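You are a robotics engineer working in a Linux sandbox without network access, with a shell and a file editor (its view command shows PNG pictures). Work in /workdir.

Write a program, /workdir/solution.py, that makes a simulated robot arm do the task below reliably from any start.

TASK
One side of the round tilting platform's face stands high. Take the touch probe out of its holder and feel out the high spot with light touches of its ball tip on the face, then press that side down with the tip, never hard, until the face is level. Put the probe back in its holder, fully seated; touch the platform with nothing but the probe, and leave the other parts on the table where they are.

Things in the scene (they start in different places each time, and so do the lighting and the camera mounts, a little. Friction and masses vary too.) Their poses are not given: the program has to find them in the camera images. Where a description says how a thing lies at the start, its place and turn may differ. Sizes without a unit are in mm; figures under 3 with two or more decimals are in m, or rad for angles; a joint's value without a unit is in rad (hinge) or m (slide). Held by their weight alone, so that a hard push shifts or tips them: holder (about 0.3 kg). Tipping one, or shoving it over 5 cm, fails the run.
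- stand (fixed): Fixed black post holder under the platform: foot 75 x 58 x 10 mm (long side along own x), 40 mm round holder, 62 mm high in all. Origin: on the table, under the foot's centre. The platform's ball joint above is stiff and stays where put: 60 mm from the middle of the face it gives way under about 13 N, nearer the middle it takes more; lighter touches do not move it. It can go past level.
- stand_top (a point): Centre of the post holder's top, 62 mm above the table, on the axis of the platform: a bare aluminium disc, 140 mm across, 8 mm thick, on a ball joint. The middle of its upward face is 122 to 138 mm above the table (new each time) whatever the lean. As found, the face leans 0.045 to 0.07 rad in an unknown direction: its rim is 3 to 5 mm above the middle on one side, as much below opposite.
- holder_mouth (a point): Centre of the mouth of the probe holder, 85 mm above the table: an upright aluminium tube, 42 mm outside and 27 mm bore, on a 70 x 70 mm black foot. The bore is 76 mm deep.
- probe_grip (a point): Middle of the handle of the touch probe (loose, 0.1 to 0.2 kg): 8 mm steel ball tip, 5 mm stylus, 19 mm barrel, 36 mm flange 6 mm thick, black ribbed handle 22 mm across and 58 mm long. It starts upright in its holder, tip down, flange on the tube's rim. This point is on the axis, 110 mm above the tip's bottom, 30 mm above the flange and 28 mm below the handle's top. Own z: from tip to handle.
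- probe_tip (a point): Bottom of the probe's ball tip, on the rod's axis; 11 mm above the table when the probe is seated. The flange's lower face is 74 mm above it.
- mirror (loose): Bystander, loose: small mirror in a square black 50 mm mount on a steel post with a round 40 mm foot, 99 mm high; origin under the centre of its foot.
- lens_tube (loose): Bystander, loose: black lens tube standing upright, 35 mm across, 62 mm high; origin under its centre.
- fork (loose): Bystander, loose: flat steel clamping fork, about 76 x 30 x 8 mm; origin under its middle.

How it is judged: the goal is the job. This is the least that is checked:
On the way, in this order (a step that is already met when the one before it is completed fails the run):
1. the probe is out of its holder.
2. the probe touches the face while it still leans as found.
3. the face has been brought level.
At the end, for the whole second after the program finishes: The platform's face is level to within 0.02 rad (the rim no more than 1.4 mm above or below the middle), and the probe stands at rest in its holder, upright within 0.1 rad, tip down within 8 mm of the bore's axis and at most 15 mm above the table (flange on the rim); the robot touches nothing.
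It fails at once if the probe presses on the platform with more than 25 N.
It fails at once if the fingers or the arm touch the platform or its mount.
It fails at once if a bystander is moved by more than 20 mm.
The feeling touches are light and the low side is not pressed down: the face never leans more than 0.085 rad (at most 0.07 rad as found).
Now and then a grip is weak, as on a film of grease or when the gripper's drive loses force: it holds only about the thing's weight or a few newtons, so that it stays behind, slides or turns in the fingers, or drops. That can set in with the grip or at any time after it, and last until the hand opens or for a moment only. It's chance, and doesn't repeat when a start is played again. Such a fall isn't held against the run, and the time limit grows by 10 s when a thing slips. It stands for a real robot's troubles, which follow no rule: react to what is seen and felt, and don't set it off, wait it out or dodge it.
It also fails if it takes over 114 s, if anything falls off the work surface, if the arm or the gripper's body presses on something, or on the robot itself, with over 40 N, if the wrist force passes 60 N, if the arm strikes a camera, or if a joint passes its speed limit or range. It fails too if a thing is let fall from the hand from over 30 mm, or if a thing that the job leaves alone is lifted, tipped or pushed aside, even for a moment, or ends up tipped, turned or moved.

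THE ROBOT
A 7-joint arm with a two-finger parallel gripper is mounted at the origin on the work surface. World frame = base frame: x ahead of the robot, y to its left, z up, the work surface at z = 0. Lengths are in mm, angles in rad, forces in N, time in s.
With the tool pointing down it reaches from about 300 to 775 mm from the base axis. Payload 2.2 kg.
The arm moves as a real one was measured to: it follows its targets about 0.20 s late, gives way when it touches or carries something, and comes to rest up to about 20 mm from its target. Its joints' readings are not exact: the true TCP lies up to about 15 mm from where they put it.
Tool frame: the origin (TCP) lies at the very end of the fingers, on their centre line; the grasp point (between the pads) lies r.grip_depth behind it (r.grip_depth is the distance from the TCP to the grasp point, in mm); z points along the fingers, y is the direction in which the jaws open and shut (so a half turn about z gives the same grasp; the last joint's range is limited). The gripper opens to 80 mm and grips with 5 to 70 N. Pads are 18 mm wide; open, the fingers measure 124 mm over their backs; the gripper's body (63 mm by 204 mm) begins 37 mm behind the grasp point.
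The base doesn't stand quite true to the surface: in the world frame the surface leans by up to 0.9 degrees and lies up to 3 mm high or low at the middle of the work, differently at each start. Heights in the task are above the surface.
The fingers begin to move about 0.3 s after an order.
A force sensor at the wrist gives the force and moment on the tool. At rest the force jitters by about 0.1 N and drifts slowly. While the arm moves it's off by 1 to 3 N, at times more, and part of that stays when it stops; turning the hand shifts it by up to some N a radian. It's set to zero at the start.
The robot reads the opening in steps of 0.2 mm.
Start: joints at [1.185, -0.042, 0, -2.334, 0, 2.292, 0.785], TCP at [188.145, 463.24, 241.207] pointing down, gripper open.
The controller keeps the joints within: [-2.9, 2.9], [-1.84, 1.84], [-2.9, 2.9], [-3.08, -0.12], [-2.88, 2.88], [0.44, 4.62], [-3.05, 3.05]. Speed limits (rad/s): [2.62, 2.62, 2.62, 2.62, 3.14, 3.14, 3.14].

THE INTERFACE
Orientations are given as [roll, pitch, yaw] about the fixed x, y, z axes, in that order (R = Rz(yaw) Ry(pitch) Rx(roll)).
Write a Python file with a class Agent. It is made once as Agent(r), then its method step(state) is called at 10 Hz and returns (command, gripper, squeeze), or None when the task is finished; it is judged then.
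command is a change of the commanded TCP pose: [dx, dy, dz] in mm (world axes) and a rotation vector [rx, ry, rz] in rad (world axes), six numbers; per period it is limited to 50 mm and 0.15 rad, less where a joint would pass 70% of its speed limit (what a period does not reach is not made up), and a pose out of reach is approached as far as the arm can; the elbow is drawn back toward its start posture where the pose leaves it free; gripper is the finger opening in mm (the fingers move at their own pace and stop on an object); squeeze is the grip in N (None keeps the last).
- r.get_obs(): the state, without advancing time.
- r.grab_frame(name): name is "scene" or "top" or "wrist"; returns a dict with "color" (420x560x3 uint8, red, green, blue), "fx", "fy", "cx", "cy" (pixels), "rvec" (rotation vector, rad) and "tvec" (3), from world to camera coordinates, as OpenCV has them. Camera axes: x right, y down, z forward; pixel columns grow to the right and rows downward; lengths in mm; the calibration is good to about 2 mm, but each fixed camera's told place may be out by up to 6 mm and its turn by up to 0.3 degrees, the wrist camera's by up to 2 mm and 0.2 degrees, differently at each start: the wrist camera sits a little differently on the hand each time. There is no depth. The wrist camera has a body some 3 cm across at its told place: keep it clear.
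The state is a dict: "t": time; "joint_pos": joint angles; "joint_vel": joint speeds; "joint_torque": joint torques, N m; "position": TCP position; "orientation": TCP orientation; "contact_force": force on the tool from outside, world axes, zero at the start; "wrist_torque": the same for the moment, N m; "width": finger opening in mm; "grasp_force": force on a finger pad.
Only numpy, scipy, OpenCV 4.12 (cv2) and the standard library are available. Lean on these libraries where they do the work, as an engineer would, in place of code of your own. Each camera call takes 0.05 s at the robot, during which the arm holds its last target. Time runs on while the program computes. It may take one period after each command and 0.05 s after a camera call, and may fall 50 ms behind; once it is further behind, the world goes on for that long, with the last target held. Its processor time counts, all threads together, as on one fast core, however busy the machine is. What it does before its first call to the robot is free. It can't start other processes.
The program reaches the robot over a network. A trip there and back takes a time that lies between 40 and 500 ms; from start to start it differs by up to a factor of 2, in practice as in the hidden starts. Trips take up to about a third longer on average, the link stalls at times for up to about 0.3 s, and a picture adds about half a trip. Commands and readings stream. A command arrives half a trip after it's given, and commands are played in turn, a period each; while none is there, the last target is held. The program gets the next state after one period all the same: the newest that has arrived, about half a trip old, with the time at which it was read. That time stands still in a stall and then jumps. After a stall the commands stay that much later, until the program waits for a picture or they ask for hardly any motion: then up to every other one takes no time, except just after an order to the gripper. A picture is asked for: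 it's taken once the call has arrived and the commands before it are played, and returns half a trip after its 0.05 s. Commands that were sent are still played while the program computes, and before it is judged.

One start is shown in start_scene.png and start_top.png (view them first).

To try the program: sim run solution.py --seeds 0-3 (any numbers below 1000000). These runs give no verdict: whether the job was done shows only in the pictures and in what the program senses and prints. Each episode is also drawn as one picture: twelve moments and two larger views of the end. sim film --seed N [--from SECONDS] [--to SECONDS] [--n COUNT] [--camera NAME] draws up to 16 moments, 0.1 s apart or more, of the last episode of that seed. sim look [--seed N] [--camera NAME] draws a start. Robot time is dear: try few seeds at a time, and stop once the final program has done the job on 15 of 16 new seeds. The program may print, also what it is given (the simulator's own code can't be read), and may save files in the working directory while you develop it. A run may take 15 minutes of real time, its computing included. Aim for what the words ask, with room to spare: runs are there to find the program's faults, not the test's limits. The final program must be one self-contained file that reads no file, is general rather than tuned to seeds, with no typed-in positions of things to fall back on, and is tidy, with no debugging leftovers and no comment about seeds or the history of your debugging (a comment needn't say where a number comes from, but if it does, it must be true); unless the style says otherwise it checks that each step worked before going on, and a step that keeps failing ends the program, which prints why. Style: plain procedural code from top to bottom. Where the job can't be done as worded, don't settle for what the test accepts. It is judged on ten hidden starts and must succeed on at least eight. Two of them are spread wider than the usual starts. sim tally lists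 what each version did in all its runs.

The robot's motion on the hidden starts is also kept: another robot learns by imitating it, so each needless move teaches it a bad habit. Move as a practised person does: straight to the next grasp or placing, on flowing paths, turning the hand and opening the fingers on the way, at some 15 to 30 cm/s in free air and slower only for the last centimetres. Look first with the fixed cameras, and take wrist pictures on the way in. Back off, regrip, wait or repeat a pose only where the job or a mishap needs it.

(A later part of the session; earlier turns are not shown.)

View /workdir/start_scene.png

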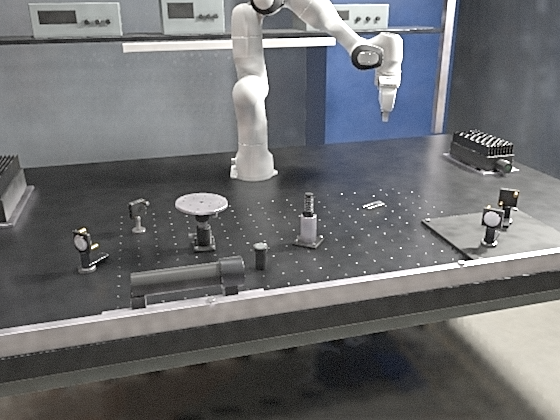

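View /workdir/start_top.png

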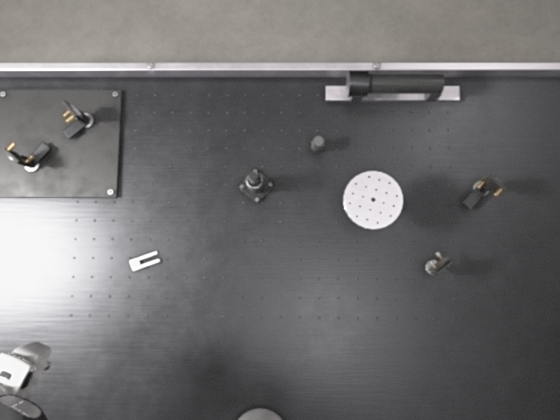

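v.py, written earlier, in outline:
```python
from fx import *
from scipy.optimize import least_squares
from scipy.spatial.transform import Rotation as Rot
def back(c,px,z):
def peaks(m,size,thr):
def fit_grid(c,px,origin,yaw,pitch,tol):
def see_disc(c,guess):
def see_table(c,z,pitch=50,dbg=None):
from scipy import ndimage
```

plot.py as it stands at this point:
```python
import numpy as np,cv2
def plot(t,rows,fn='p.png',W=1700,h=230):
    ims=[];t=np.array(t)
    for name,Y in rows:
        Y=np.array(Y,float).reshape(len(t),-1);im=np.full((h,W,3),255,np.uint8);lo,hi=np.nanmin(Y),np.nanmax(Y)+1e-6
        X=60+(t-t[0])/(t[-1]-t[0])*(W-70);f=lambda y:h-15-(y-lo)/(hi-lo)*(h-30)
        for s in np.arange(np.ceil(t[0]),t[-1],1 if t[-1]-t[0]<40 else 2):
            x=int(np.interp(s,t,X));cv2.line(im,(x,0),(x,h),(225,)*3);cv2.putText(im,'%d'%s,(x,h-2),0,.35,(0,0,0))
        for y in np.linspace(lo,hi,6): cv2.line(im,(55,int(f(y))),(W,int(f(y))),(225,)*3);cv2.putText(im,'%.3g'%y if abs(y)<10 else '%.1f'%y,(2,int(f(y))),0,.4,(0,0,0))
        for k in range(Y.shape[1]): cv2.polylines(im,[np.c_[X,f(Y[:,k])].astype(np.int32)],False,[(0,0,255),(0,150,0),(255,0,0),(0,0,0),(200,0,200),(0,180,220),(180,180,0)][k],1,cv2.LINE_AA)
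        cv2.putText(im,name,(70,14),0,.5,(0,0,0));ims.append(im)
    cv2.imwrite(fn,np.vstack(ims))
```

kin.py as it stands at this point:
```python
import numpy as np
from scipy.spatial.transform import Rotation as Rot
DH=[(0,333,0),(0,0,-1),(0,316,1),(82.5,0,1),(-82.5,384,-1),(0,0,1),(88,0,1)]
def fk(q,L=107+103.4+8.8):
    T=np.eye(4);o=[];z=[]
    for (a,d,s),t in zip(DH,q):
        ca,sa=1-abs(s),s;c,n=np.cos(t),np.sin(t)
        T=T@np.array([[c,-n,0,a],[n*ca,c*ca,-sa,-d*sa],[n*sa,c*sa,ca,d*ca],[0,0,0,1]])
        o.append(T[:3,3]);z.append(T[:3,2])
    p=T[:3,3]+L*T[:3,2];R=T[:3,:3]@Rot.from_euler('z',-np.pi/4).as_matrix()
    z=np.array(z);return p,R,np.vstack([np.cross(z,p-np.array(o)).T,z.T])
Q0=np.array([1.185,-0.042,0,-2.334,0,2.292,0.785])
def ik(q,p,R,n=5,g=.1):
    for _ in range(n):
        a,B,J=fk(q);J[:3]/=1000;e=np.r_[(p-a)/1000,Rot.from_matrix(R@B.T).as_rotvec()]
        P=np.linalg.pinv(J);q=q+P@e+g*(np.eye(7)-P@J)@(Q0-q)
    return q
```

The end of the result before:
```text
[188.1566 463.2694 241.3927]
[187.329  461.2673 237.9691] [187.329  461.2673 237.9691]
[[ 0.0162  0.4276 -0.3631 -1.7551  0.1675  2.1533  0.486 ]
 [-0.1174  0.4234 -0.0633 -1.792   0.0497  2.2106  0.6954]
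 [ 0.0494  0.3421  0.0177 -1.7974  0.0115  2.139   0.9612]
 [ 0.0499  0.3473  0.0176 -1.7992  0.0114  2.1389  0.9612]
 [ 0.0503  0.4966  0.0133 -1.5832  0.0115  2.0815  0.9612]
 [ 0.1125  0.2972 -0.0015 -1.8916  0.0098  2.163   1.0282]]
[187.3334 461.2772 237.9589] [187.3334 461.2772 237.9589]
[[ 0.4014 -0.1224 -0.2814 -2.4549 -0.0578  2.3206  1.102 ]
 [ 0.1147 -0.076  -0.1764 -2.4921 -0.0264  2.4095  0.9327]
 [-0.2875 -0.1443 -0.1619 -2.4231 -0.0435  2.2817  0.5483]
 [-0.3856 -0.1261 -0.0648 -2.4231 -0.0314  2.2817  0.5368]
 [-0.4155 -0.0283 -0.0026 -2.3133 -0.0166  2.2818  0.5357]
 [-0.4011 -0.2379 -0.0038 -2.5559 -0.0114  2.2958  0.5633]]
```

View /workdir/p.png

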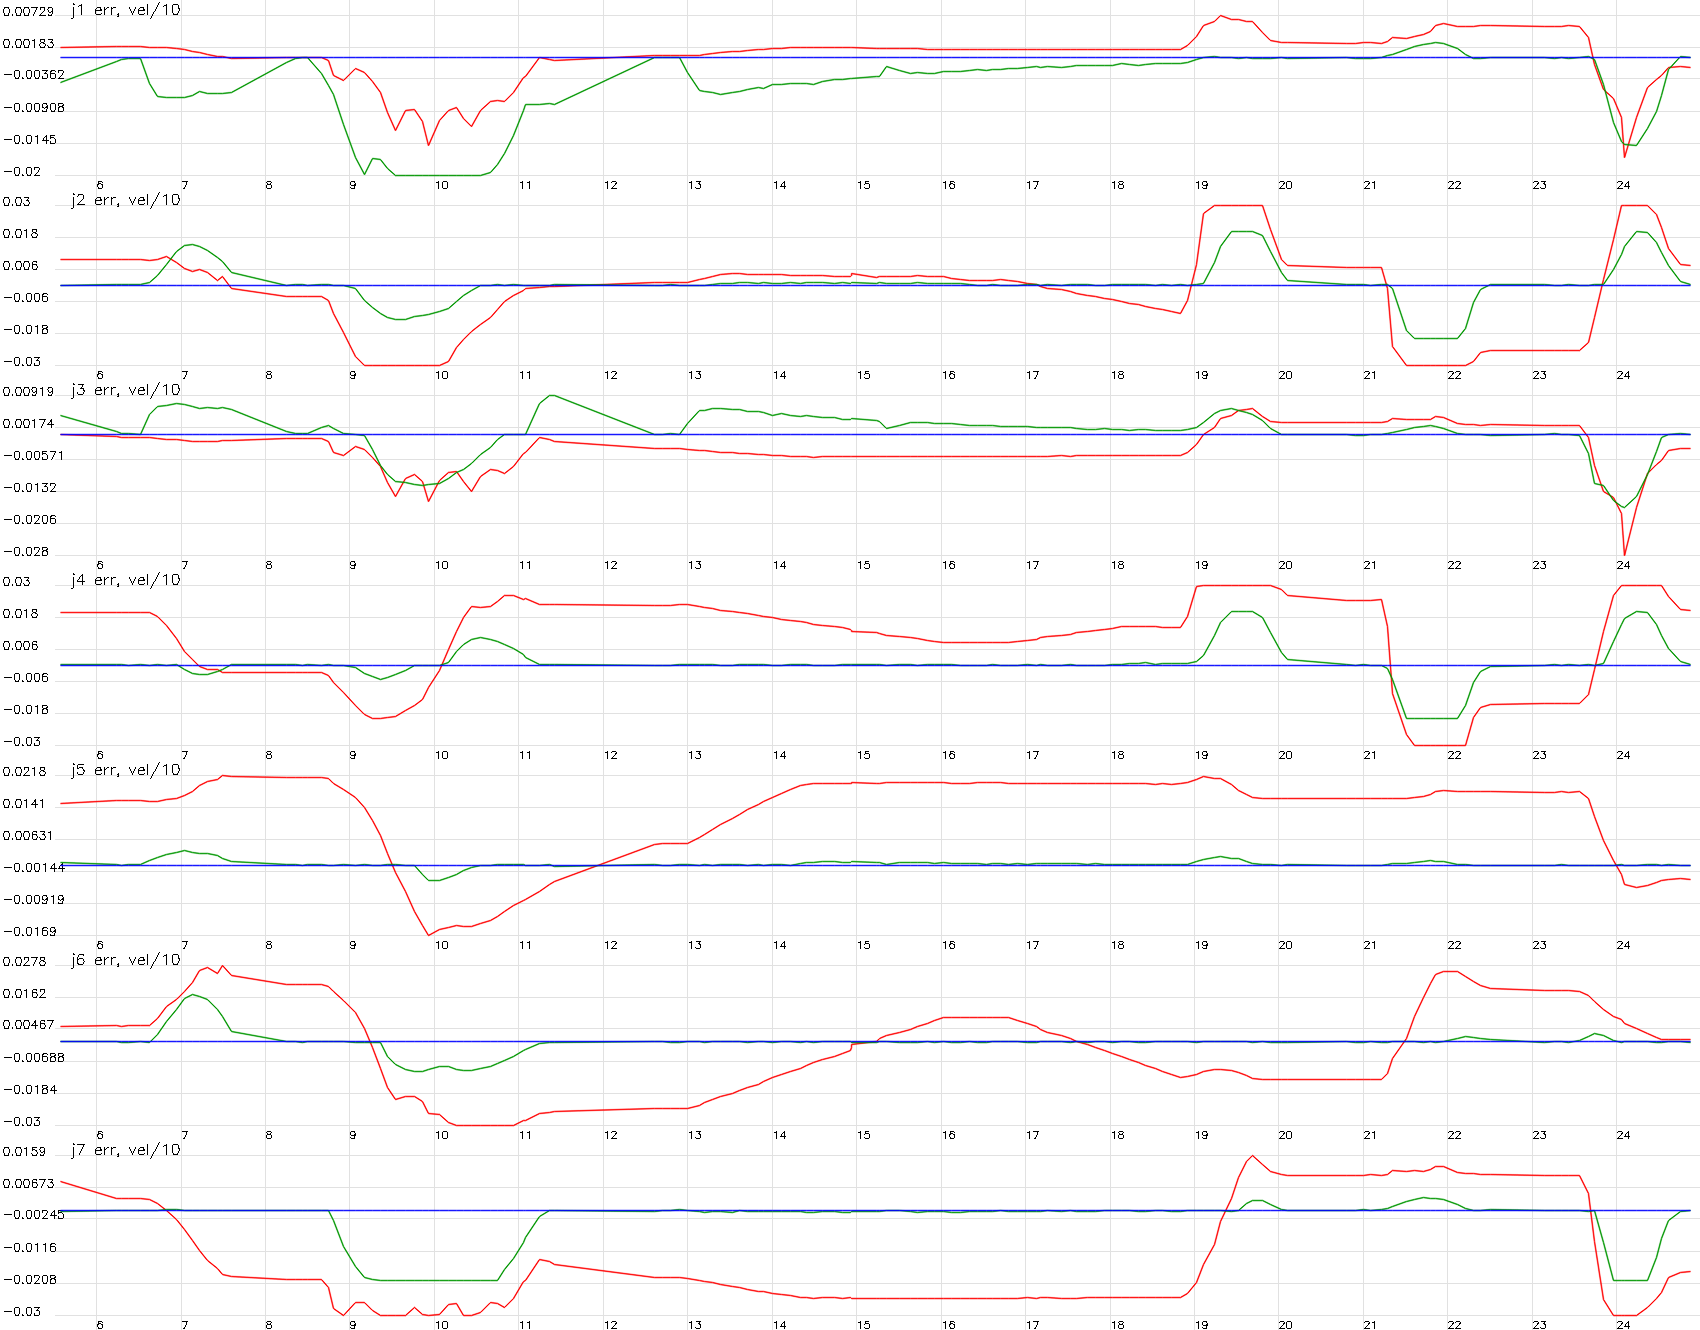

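```bash
cd /workdir; cat >> v.py <<'E'
def see_mouth(c,guess,z):
    s=.5;n=200;x0,y0=guess[0]-50,guess[1]-50
    g=np.log(c['gray']+15)
    bright=np.clip(cv2.morphologyEx(g,cv2.MORPH_TOPHAT,cv2.getStructuringElement(cv2.MORPH_ELLIPSE,(13,13))),0,0.4)
    v=plan_view(c,bright,z,x0,y0,n,n,s)
    I,J=np.mgrid[-56:57,-56:57]*s;rad=np.hypot(I,J)
    e=c['eye'][:2]-guess[:2];e/=np.linalg.norm(e)
    side=(I*e[0]+J*e[1])>-.4*rad
    ring=lambda r:(lambda k:k/k.sum())((np.exp(-((rad-r)/1.)**2)*side).astype(np.float32))
    m=cv2.filter2D(v,-1,ring(20)-.5*ring(16)-.5*ring(24),borderType=cv2.BORDER_CONSTANT)
    ij,h=peaks(m,15,0);k=np.argsort(-h)
    return np.array([x0+ij[k[0],0]*s,y0+ij[k[0],1]*s,z]),h[k[:2]]
E
cat > t3.py <<'E'
import pickle,glob,time
from v import *
np.set_printoptions(precision=2,suppress=True)
rows=[]
for f in sorted(glob.glob('data/ex1*')):
    log,fr=pickle.load(open(f,'rb'));D,H=fr[2][1:];print(H)
    w=[x for x in fr if x[0]=='wrist'];row=[]
    for k,x in enumerate(w[:3]):
        c=cam_of(x[1]);t=see_table(c,0);z=t['o'][2]+t['slope']@(H-t['o'])[:2]
        M,h=see_mouth(c,H,z+85);print('  ',M,h)
        im=cv2.resize(x[1]['color'],None,fx=3,fy=3,interpolation=cv2.INTER_CUBIC);a=np.linspace(0,6.28,40);n=np.r_[-t['slope'],1]
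        for r,dz in((21,0),(18,6),(11,64),(38,-72)):
            for p in project(c,M+n*dz+np.c_[r*np.cos(a),r*np.sin(a),0*a]): cv2.circle(im,tuple((p*3+1).astype(int)),1,(0,0,255))
        if k:row.append(cv2.getRectSubPix(im,(450,750),tuple(project(c,M)*3)))
    rows.append(np.vstack(row))
cv2.imwrite('m.png',np.hstack(rows))
E
python3 t3.py
```

View /workdir/m.png

```text
[ 627.5 -200.    85. ]
   [ 625.92 -213.41   95.48] [0.28 0.09]
   [ 625.81 -213.38   94.7 ] [0.27 0.08]
   [ 625.96 -212.91   95.33] [0.24 0.08]
[467.5  55.   85. ]
   [473.15  55.11  86.84] [0.28 0.09]
   [473.41  55.07  87.99] [0.28 0.08]
   [473.01  55.04  88.04] [0.23 0.09]
[537.5 152.5  85. ]
   [547.3  138.83  91.83] [0.25 0.06]
   [547.33 138.78  92.03] [0.26 0.06]
   [546.77 138.84  91.8 ] [0.25 0.07]
[ 657.5 -185.    85. ]
   [ 651.15 -196.55   92.61] [0.27 0.08]
   [ 650.63 -196.32   91.36] [0.26 0.08]
   [ 651.   -195.38   92.34] [0.23 0.08]
```

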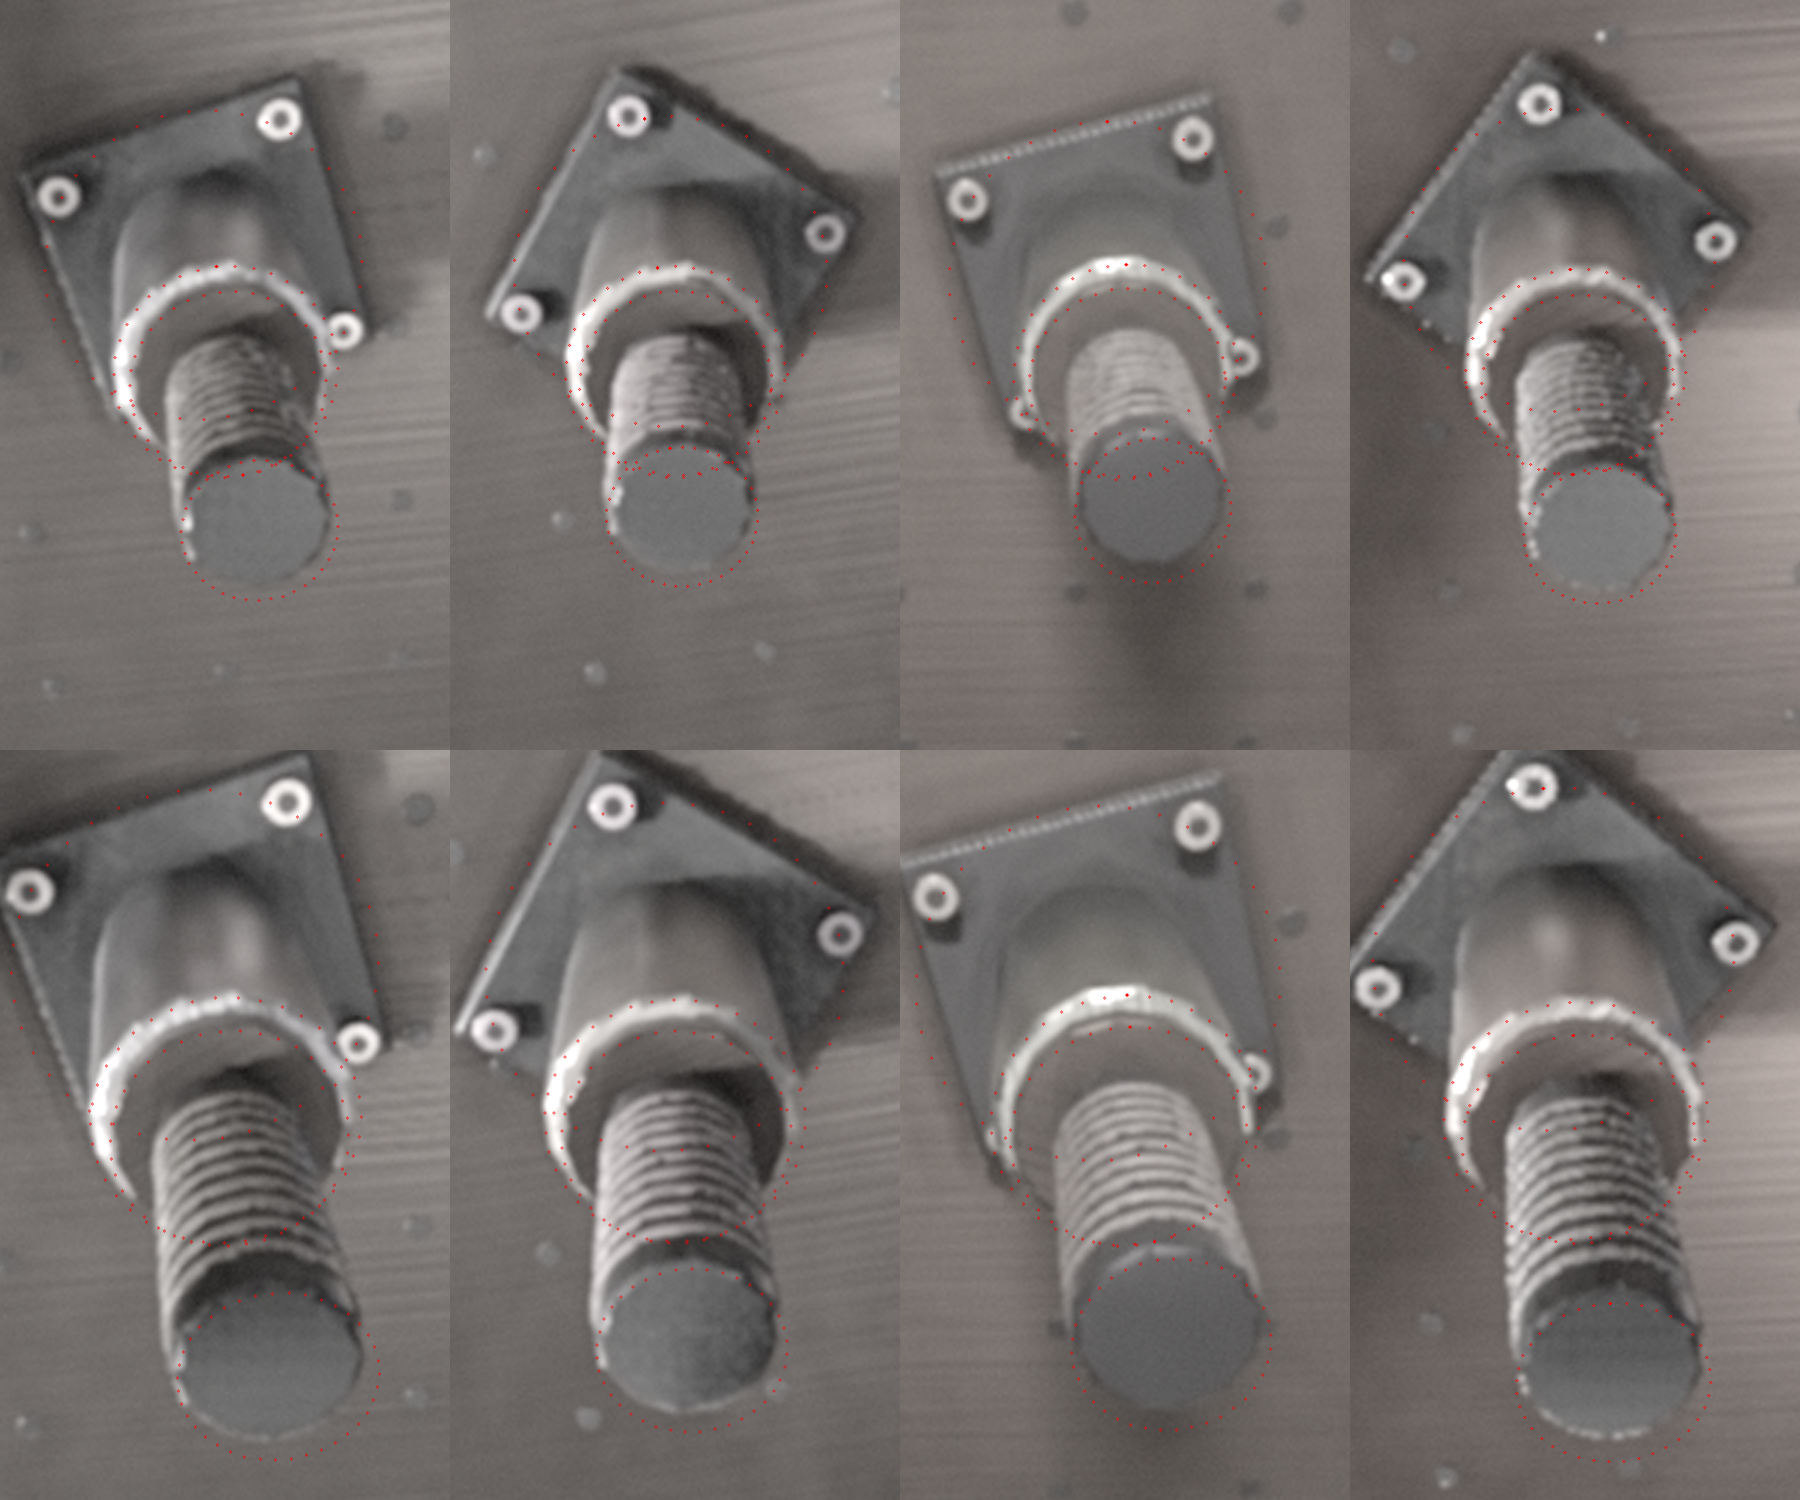

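```bash
cd /workdir; (cat fx.py; sed 1d v.py; cat kin.py; cat <<'E'
import pickle,time
from types import SimpleNamespace
S=SimpleNamespace()
BAND=.85*np.array([.004,.013,.004,.017,.018,.02,.017])
def pose():
    return np.array(S.obs['position']),Rot.from_euler('xyz',S.obs['orientation'])
def tip():
    p,R=pose();return p+R.apply([0,0,S.L])
def tick(pos,rot=None,trim=(1,1,1)):
    rot=S.rot if rot is None else rot
    p,R=pose()
    T=np.array(S.trail[-9:]+[S.ref]);a,d=T[:-1],np.diff(T,axis=0)
    u=np.clip(np.sum((p-a)*d,1)/(np.sum(d*d,1)+1e-9),0,1);E=a+u[:,None]*d-p
    e=E[np.argmin(np.sum(E*E,1))];e=np.clip(e-np.clip(e,-.3,.3),-6,6)*.1*np.array(trim)
    er=np.zeros(3)
    S.still=S.still+1 if (rot*S.rot.inv()).magnitude()<2e-3 else 0
    if S.still>6 and min(trim)>0:
        er=(S.rot*R.inv()).as_rotvec();er=.08*(er-np.clip(er,-.003,.003))
    tw=np.r_[pos-S.ref+e,(rot*S.rot.inv()).as_rotvec()+er]
    J=fk(S.obs['joint_pos'])[2];W=np.array([1e-3]*3+[1]*3)
    dq=np.linalg.pinv(J*W[:,None])@(tw*W)
    new=np.clip(S.slack+np.clip(10*dq,-.7*BAND,.7*BAND),-BAND,BAND)
    off=J@new;out=tw+off-S.off;S.off=off;S.slack=new
    S.trail.append(S.ref);S.ref=np.array(pos,float);S.rot=rot;S.sum=S.sum+out
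    yield out,S.open,S.sq
def move(*pts,speed=250,rot=None,overlap=.4):
    a=S.ref.copy();D=np.diff(np.array([a,*pts]),axis=0);L=np.linalg.norm(D,axis=1)
    T=np.maximum(1.5*L/speed,np.sqrt(6*L/700))+1e-3
    t0=np.r_[0,np.cumsum(T[:-1]-overlap*np.minimum(T[:-1],T[1:]))];end=(t0+T).max();n=int(np.ceil(end*10))
    r0=S.rot;rv=np.zeros(3) if rot is None else (rot*r0.inv()).as_rotvec()
    for k in range(1,n+1):
        u=np.clip((end*k/n-t0)/T,0,1);w=min(1,k/n/.85)
        yield from tick(a+(u*u*(3-2*u))@D,Rot.from_rotvec(rv*w*w*(3-2*w))*r0)
def wait(n,trim=(1,1,1)):
    for _ in range(n): yield from tick(S.ref,trim=trim)
def pic(n='wrist',tag=''):
    f=S.r.grab_frame(n);S.obs=S.r.get_obs();S.fr.append((n,f,S.obs,tag));return cam_of(f)
def down(yaw,slope): return Rot.from_rotvec([slope[1],-slope[0],0])*Rot.from_euler('xyz',[np.pi,0,yaw])
def Fz(): return S.obs['contact_force'][2]
def touch(lim,v=.5):
    f=[];
    while True:
        yield from tick(S.ref-[0,0,v],trim=(1,1,0))
        if len(f)>=6 and Fz()-np.median(f[-12:-2])>1.5: break
        f.append(Fz())
    S.f0=np.median(f[-12:-2]);return tip()
def job():
    S.ref,S.rot=pose();S.trail=[S.ref];S.slack=np.zeros(7);S.off=np.zeros(6);S.sum=np.r_[S.ref,0,0,0];S.still=0;S.open=50;S.sq=None;S.L=0
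    top=pic('top');sc=pic('scene');D=find_disc(top)[0];H=find_holder(top,sc,D)[0];S.DH=(D,H)
    yaw=np.arctan2(D[1]+H[1],D[0]+H[0]);up=np.array([0,0,1.])
    yield from move(H+[0,0,130],rot=down(yaw,[0,0]),speed=300)
    c=pic(tag='holder');t=see_table(c,0);M,_=see_mouth(c,H,t['o'][2]+t['slope']@(H-t['o'])[:2]+85);n=np.r_[-t['slope'],1];print('M',M,t['slope'])
    G=M+n*23;S.L=97
    yield from move(M+n*80,G,rot=down(yaw,t['slope']),speed=120)
    yield from wait(4);S.open=0;S.sq=50
    yield from wait(12);pic(tag='grasp');G2=pose()[0];print('G',G,G2,S.obs['width'],S.obs['grasp_force'])
    hov=np.r_[D[:2],M[2]+45+S.L+35]
    yield from move(G+n*130,hov,speed=200)
    yield from wait(3)
    c=pic(tag='disc');d=see_disc(c,D+[0,0,M[2]-85]);t=see_table(c,M[2]-85);print('disc',d['o'],d['slope'],t['slope'],d['n'],d['rms'])
    P=[];C=d['o']
    for a in (0,2.094,4.189):
        q=55*np.array([np.cos(a),np.sin(a)]);p=C+np.r_[q,q@d['slope']]+n*S.L
        yield from move(p+up*18,p+up*7,speed=150) if not P else move(S.ref+up*12,p+up*13,p+up*7,speed=150,overlap=.6)
        P.append((yield from touch(0)));pic(tag='touch');print('touch',P[-1],tip(),Fz()-S.f0,'pred',(p-n*S.L)[2])
    P=np.array(P);g=np.linalg.solve(np.c_[P[:,:2]-C[:2],np.ones(3)],P[:,2]);print('felt',g)
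    rel=d['slope']-t['slope'];q=60*rel/np.linalg.norm(rel);p=C+np.r_[q,q@g[:2]]+n*S.L;p[2]+=g[2]-C[2]
    yield from move(S.ref+up*12,p+up*13,p+up*7,speed=150,overlap=.6)
    z0=(yield from touch(0))[2];print('rel',rel,'need',60*np.linalg.norm(rel))
    for k in range(150):
        yield from tick(S.ref-[0,0,.3],trim=(0,0,0))
        stop=Fz()-S.f0>20 or z0-tip()[2]>60*np.linalg.norm(rel)-.5
        if k%15==14 or stop:
            d=see_disc(pic(tag='press'),C);print(' press',round(Fz()-S.f0,1),round(z0-tip()[2],2),d['slope']-t['slope'],d['n'],round(d['rms'],2))
        if stop:break
    yield from move(S.ref+up*40);yield from wait(3)
    d=see_disc(pic(tag='after'),C);print('after',d['slope']-t['slope'])
    yield from move(G2+n*130,G2+n*90,speed=200);yield from wait(3);pic(tag='return')
    yield from move(G2+n*8,speed=100);yield from touch(0,1);print(pose()[0]-G2)
    S.open=50;yield from wait(8);yield from move(S.ref+n*80);pic(tag='end')
class Agent:
    def __init__(s,r): S.r=r;S.fr=[];s.g=job();s.log=[];np.set_printoptions(precision=4,suppress=True)
    def step(s,st):
        S.obs=st
        try: c=next(s.g,None)
        except Exception as e:
            import traceback;print(traceback.format_exc());c=None
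        s.log.append((st,S.ref.copy(),S.sum.copy()))
        if c is None: pickle.dump((s.log,S.fr,S.DH),open('/workdir/data/ex2_%d.pkl'%time.time_ns(),'wb'))
        return c
E
) > ex2.py; sim run ex2.py --seeds 0-1
cat > pl.py <<'E'
import pickle,glob,sys,cv2,numpy as np
from plot import plot
from scipy.spatial.transform import Rotation as Rot
f=sys.argv[1];log,fr,DH=pickle.load(open(f,'rb'))[:3]
a,b=(float(sys.argv[2]),float(sys.argv[3])) if len(sys.argv)>2 else (0,999)
log=[l for l in log if a<=l[0]['t']<=b]
t=[l[0]['t'] for l in log];P=np.array([l[0]['position'] for l in log]);C=np.array([l[1] for l in log]);U=np.array([l[2] for l in log])
Z=Rot.from_euler('xyz',[l[0]['orientation'] for l in log]).apply([0,0,1]);T=P+97*Z
plot(t,[('z meas, ref, cmd, tip+97',np.c_[P[:,2],C[:,2],U[:,2],T[:,2]+97]),('err',np.clip(P-C,-8,8)),('F',[l[0]['contact_force'] for l in log]),('M',[l[0]['wrist_torque'] for l in log]),('ori',Z[:,:2]),('w,gf',[[l[0]['width'],l[0]['grasp_force']] for l in log])])
E
python3 pl.py $(ls data/ex2*|head -1)
python3 - <<'E'
import pickle,glob,cv2,numpy as np
fr=pickle.load(open(sorted(glob.glob('data/ex2*'))[0],'rb'))[1]
w=[x[1]['color'][:,:,::-1] for x in fr if x[0]=='wrist'];w=w[1:6]+w[-4:]
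cv2.imwrite('m.png',np.vstack([np.hstack(w[i:i+3]) for i in (0,3,6)]))
E
```

View /workdir/p.png

View /workdir/m.png

```text
seed 0: ran (42.54 s, 0.43 s of it while the program computed)
  peaks (forces smoothed over 0.04 s; joint_speed as a share of its limit): {'wrist_N': 11.88, 'joint_speed': 0.22}
  printed:
    M [ 625.7688 -213.0073   94.5842] [ 0.0113 -0.0074]
    G [ 625.5083 -212.8362  117.5842] [ 631.532  -215.6002  121.0154] 20.93 49.98186070472002
    disc [640.686   31.914  132.8823] [ 0.0181 -0.045 ] [0.0163 0.0035] 20 0.04103268381772903
    touch [697.1819  27.1527 136.9058] [696.9717  27.8629 136.2777] 7.371705490775469 pred 133.87943108107632
    touch [613.6649  72.8303 134.4623] [612.4528  75.971  133.6428] 7.522724229129036 pred 130.2393869888893
    touch [606.2329 -17.9609 137.1927] [609.7084 -11.7108 138.0583] -0.2029740579918098 pred 134.52833446861766
    felt [  0.0123  -0.0311 136.0652]
    rel [ 0.0018 -0.0485] need 2.914026108700401
     press 7.6 0.86 [ 0.0014 -0.0494] 20 0.25
     press 9.7 1.12 [ 0.0019 -0.0493] 20 0.27
     press 12.0 1.41 [ 0.0014 -0.051 ] 19 0.07
     press 13.7 2.65 [ 0.0026 -0.0366] 19 0.07
     press 13.5 3.52 [ 0.0032 -0.0199] 19 0.07
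    after [ 0.0052 -0.0127]
    [ 2.1523 -0.124  -0.0764]
seed 1: ran (49.55 s, 0.66 s of it while the program computed)
  peaks (forces smoothed over 0.04 s; joint_speed as a share of its limit): {'wrist_N': 11.04, 'joint_speed': 0.28}
  printed:
    M [547.1254 139.3872  91.8487] [ 0.0135 -0.0037]
    G [546.8151 139.4715 114.8487] [553.7495 141.7442 119.4172] 20.93 50.00289782881737
    disc [ 666.0991 -211.3342  137.8207] [-0.0591 -0.0095] [ 0.0073 -0.0182] 20 0.050702814295057505
    touch [ 720.2653 -207.9895  138.8378] [ 721.313  -210.4114  138.9731] 1.137020546960442 pred 134.57149878391397
    touch [ 643.7607 -166.9293  143.6503] [ 643.6727 -166.7726  144.0978] 2.4245735629486873 pred 138.99106167503638
    touch [ 640.9559 -258.348   143.9479] [ 639.9989 -260.22    143.2473] 6.939460151116617 pred 139.897699381748
    felt [ -0.0636  -0.0013 142.2874]
    rel [-0.0664  0.0087] need 4.016401703009849
     press 4.9 0.0 [-0.0664  0.008 ] 17 0.06
     press 7.3 0.34 [-0.0663  0.0086] 17 0.07
     press 9.6 0.61 [-0.0665  0.0072] 17 0.08
     press 12.3 0.91 [-0.067   0.0067] 17 0.07
     press 12.2 3.49 [-0.0345  0.0043] 17 0.07
     press 12.2 3.96 [-0.0248  0.0025] 17 0.07
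    after [-0.0183  0.0005]
    [ 0.4232  0.1299 -0.1809]
seed 0 drawn, picture: /workdir/pics/film_18_0.png
seed 1 drawn, picture: /workdir/pics/film_18_1.png
2 run
```

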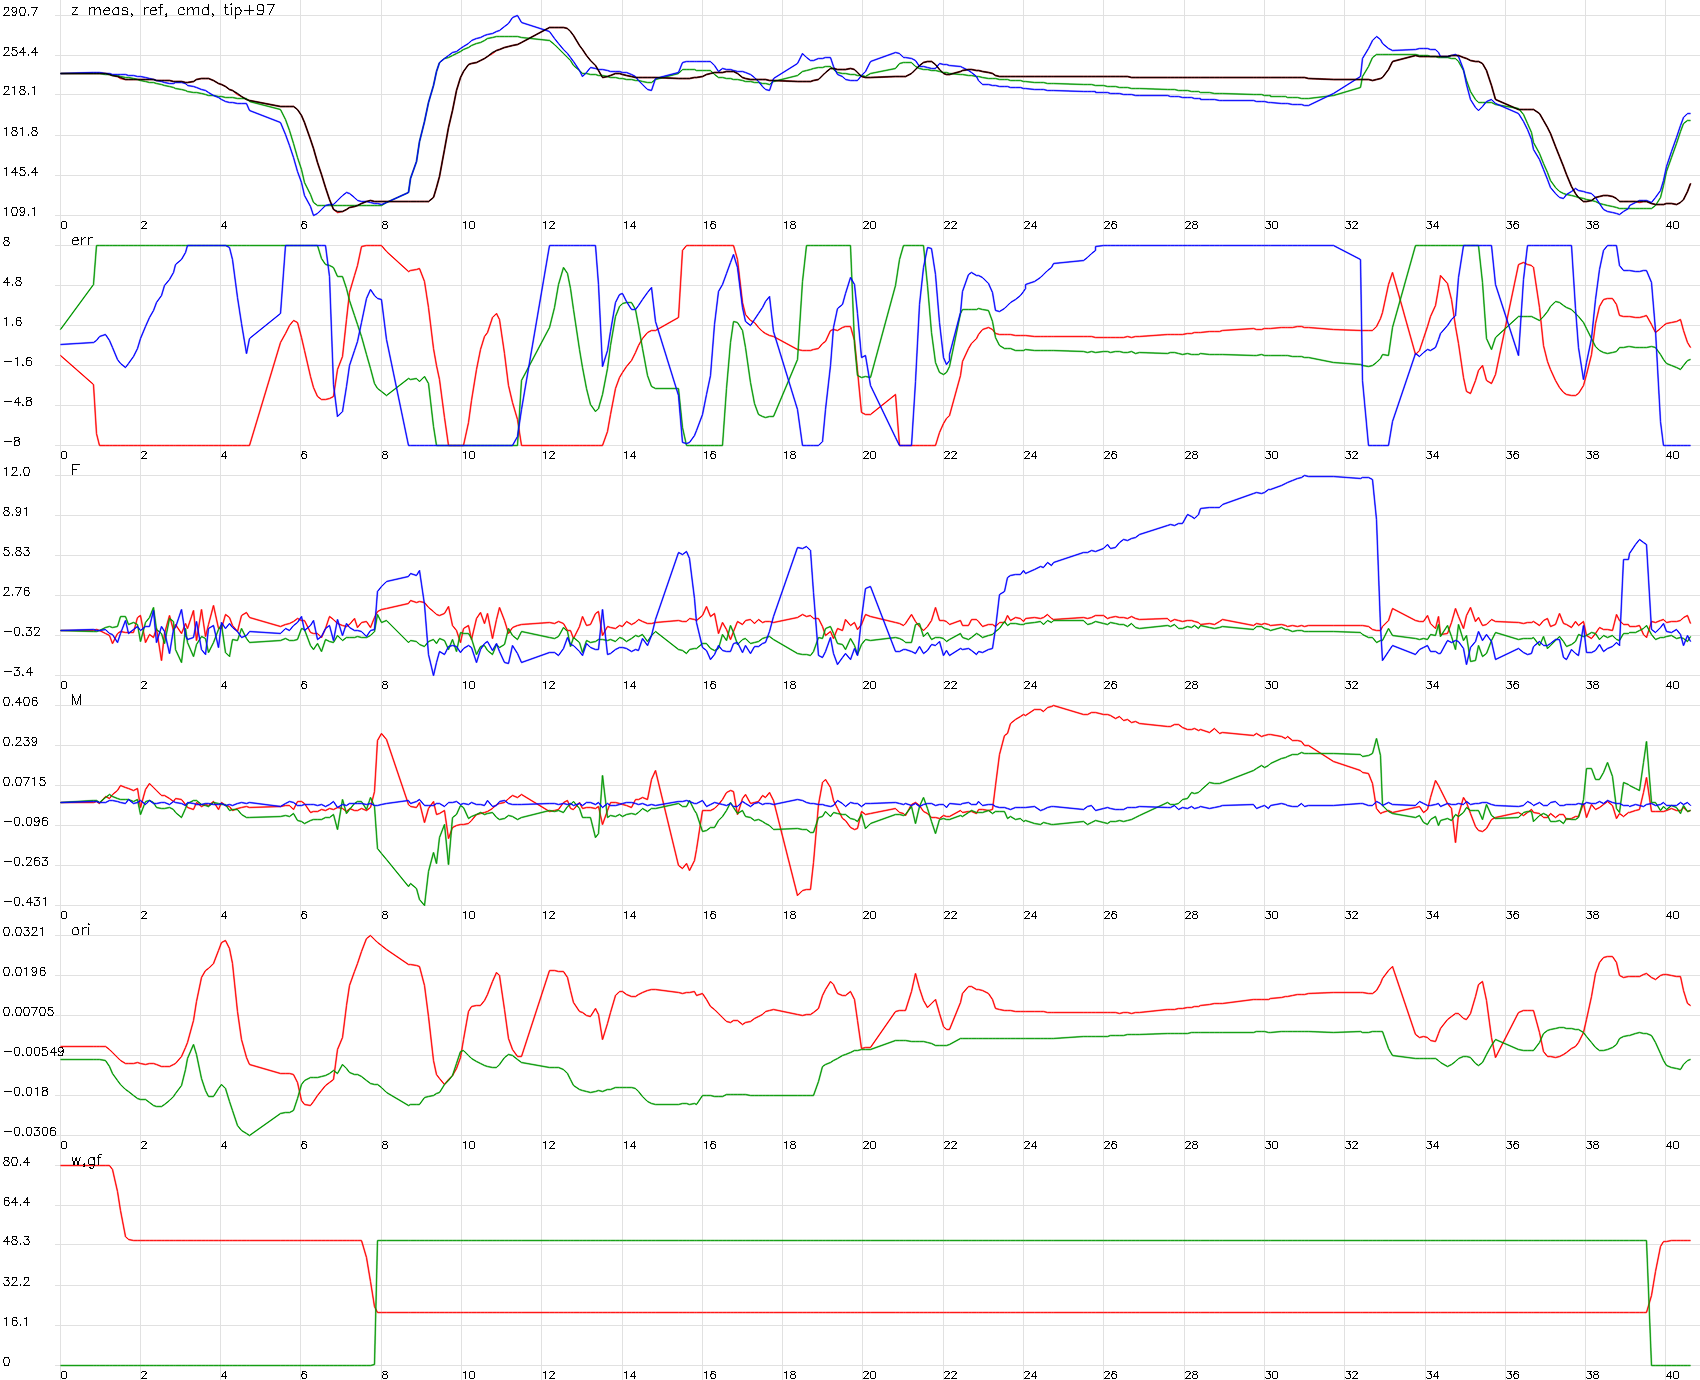

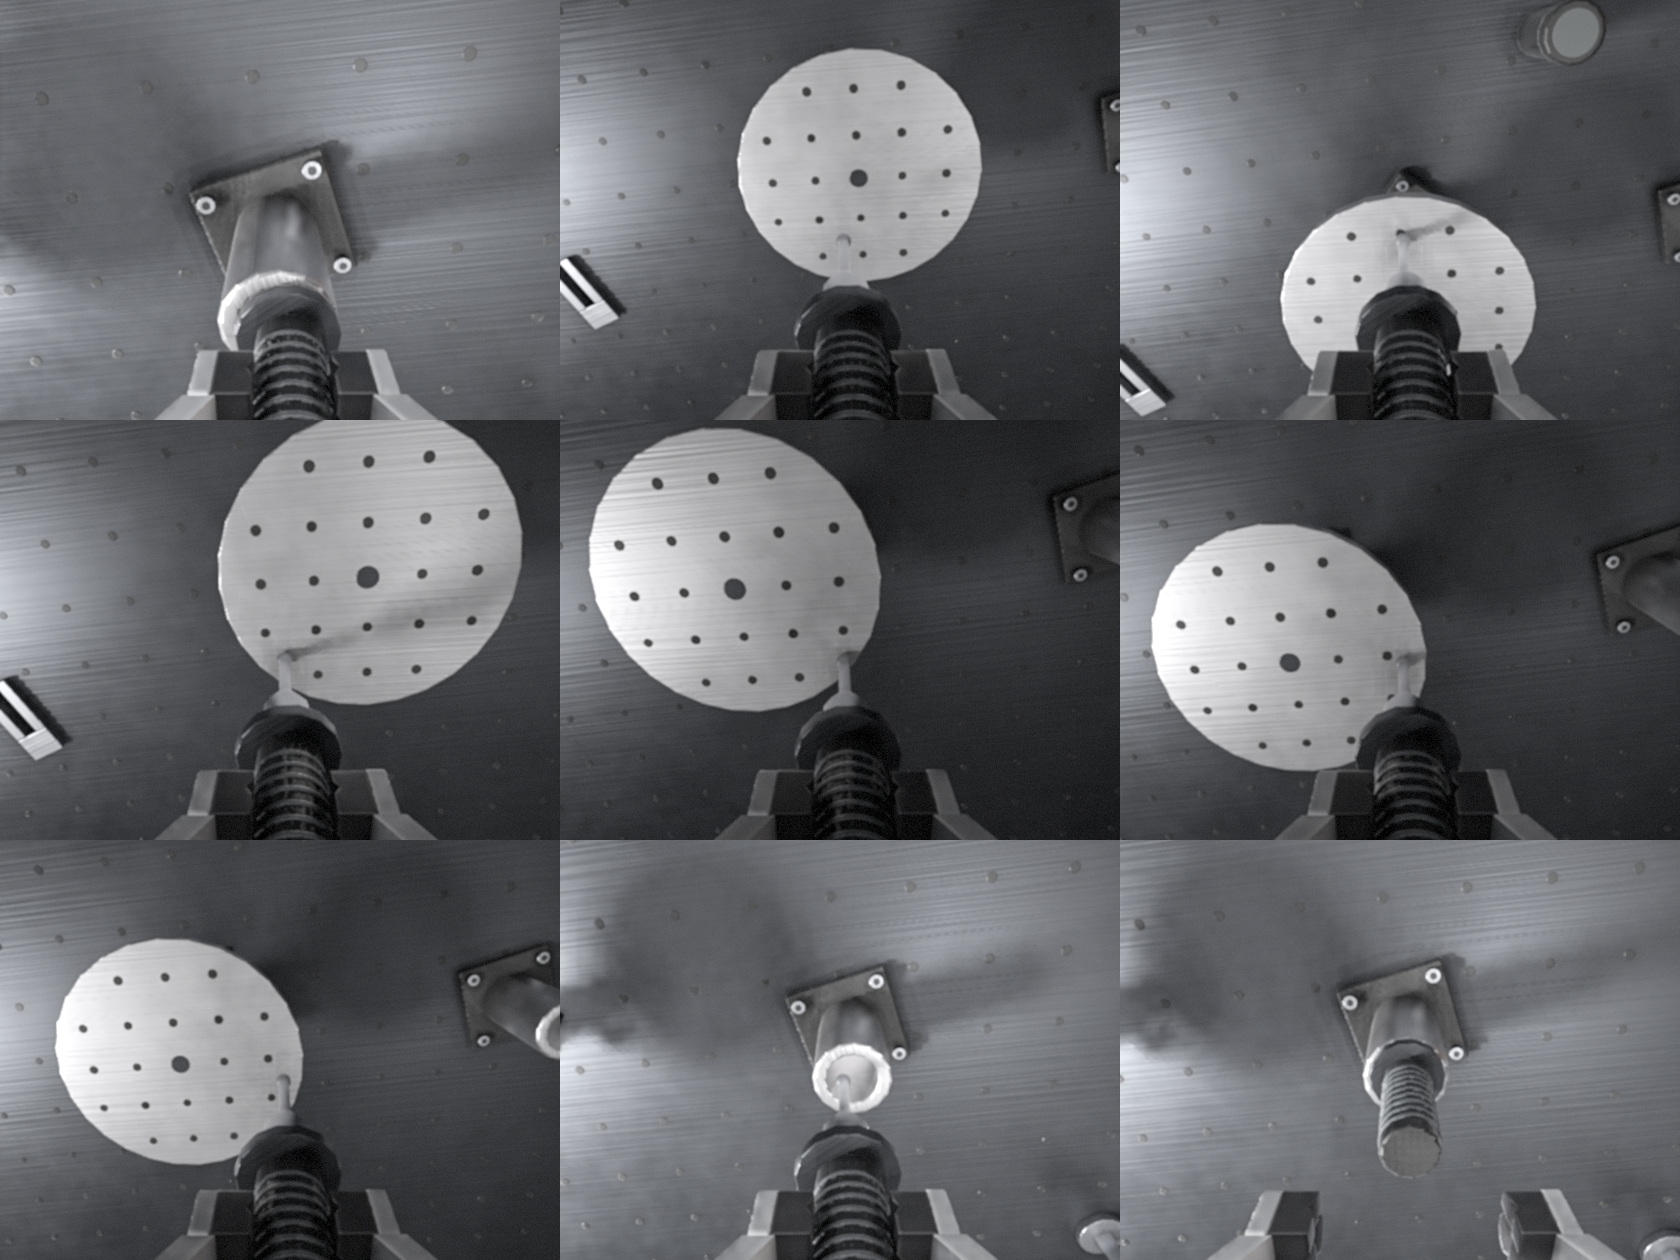

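```bash
cd /workdir; cat > idn.py <<'E'
import pickle,glob
from kin import *
from plot import plot
np.set_printoptions(precision=4,suppress=True,linewidth=170)
def load(f):
    X=pickle.load(open(f,'rb'));log=X[0];p0,R0,_=fk(Q0)
    t=np.array([l[0]['t'] for l in log]);q=np.array([l[0]['joint_pos'] for l in log]);v=np.array([l[0]['joint_vel'] for l in log]);tau=np.array([l[0]['joint_torque'] for l in log]);F=np.array([l[0]['contact_force'] for l in log])
    off=np.array([188.145,463.24,241.207])-log[0][0]['position']
    if 'ex1' in f:
        D,H=X[1][2][1:];yaw=np.arctan2(D[1]+H[1],D[0]+H[0]);P=np.array([l[1] for l in log])+off
        u=np.clip((np.arange(len(log))+1)/35,0,1);Rs=[Rot.from_euler('xyz',[np.pi,0,1.185+(yaw-1.185)*w]).as_matrix() for w in u*u*(3-2*u)]
    else:
        U=np.array([l[2] for l in log]);P=U[:,:3]+off;R=R0;Rs=[]
        for d in np.diff(np.vstack([np.zeros(3),U[:,3:]]),axis=0): R=Rot.from_rotvec(d).as_matrix()@R;Rs.append(R)
    return t,q,v,tau,F,P,Rs
if __name__=='__main__':
  out=[]
  for f in sorted(glob.glob('data/ex[12]*')):
    t,q,v,tau,F,P,Rs=load(f);n=len(t)
    QT=None;best=None
    gap=np.r_[0,np.diff(t)>.3];gap[:2]=1
    ok=np.array([not gap[max(0,k-8):k+1].any() for k in range(n)])
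    idx=np.arange(n);ts=t.copy()
    for k in range(n):
        w=[j for j in range(max(0,k-4),min(n,k+5)) if not gap[min(j,k)+1:max(j,k)+1].any()];ts[k]=np.median(t[w]-.1*(np.array(w)-k))
    fr=idx+(t-ts)/.1
    E={}
    for dl in range(2,7):
        E[dl]=np.array([ik(q[k],P[max(k-dl,0)],Rs[max(k-dl,0)],2,0) for k in range(n)])
    out.append((f,t,q,v,tau,F,E,ok,fr-idx))
    for j in (1,3,5):
        m=ok&(abs(v[:,j])>.01)&(F[:,2]<2)
        r=[]
        for dl in range(3,6):
            e=E[dl][:,j]+(fr-idx)*(E[dl-1][:,j]-E[dl+1][:,j])/2-q[:,j]
            A=np.c_[np.sign(v[:,j]),v[:,j],np.ones(n)][m];c=np.linalg.lstsq(A,e[m],rcond=None)[0];r.append((np.std(A@c-e[m]),dl,c))
        s,dl,c=min(r,key=lambda x:x[0]);print(f[5:8],j+1,dl,c,round(s,4),m.sum(),tau[m,j].mean().round(1))
  pickle.dump(out,open('idn.pkl','wb'))
  f,t,q,v,tau,F,E,ok,fr=out[-1]
  plot(t,[('j%d err, vel/10'%(j+1),np.c_[np.clip(E[5][:,j]-q[:,j],-.04,.04),np.clip(v[:,j]/5,-.02,.02),0*t]) for j in range(7)]+[('F',F)],h=180)
E
python3 idn.py
```

View /workdir/p.png

```text
ex1 2 5 [ 0.0136  0.172  -0.008 ] 0.0071 68 -37.4
ex1 4 5 [0.022  0.1548 0.0043] 0.0093 66 22.9
ex1 6 5 [ 0.0174  0.1774 -0.0023] 0.0076 53 2.5
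ex1 2 5 [ 0.0154  0.2203 -0.0064] 0.014 69 -25.3
ex1 4 5 [0.0152 0.2222 0.0076] 0.0119 72 21.7
ex1 6 5 [ 0.0219  0.1327 -0.0026] 0.0043 43 2.7
ex1 2 5 [ 0.0163  0.1385 -0.0086] 0.0063 69 -38.3
ex1 4 4 [0.0216 0.2203 0.0082] 0.0101 72 23.6
ex1 6 4 [ 0.0215  0.1924 -0.0044] 0.0046 50 2.5
ex1 2 5 [ 0.0166  0.2146 -0.0088] 0.0097 74 -38.5
ex1 4 5 [0.0291 0.1891 0.0069] 0.0122 70 22.7
ex1 6 5 [ 0.0193  0.2238 -0.0022] 0.0078 52 2.7
ex2 2 5 [ 0.0146  0.1496 -0.011 ] 0.0106 122 -40.0
ex2 4 5 [0.0175 0.1578 0.0057] 0.0097 118 23.2
ex2 6 5 [ 0.0212  0.0845 -0.0032] 0.0078 88 3.0
ex2 2 5 [ 0.0128  0.117  -0.013 ] 0.0102 143 -39.9
ex2 4 4 [0.0122 0.2425 0.0048] 0.0115 151 23.2
ex2 6 5 [ 0.024   0.0499 -0.0056] 0.0067 131 3.1
```

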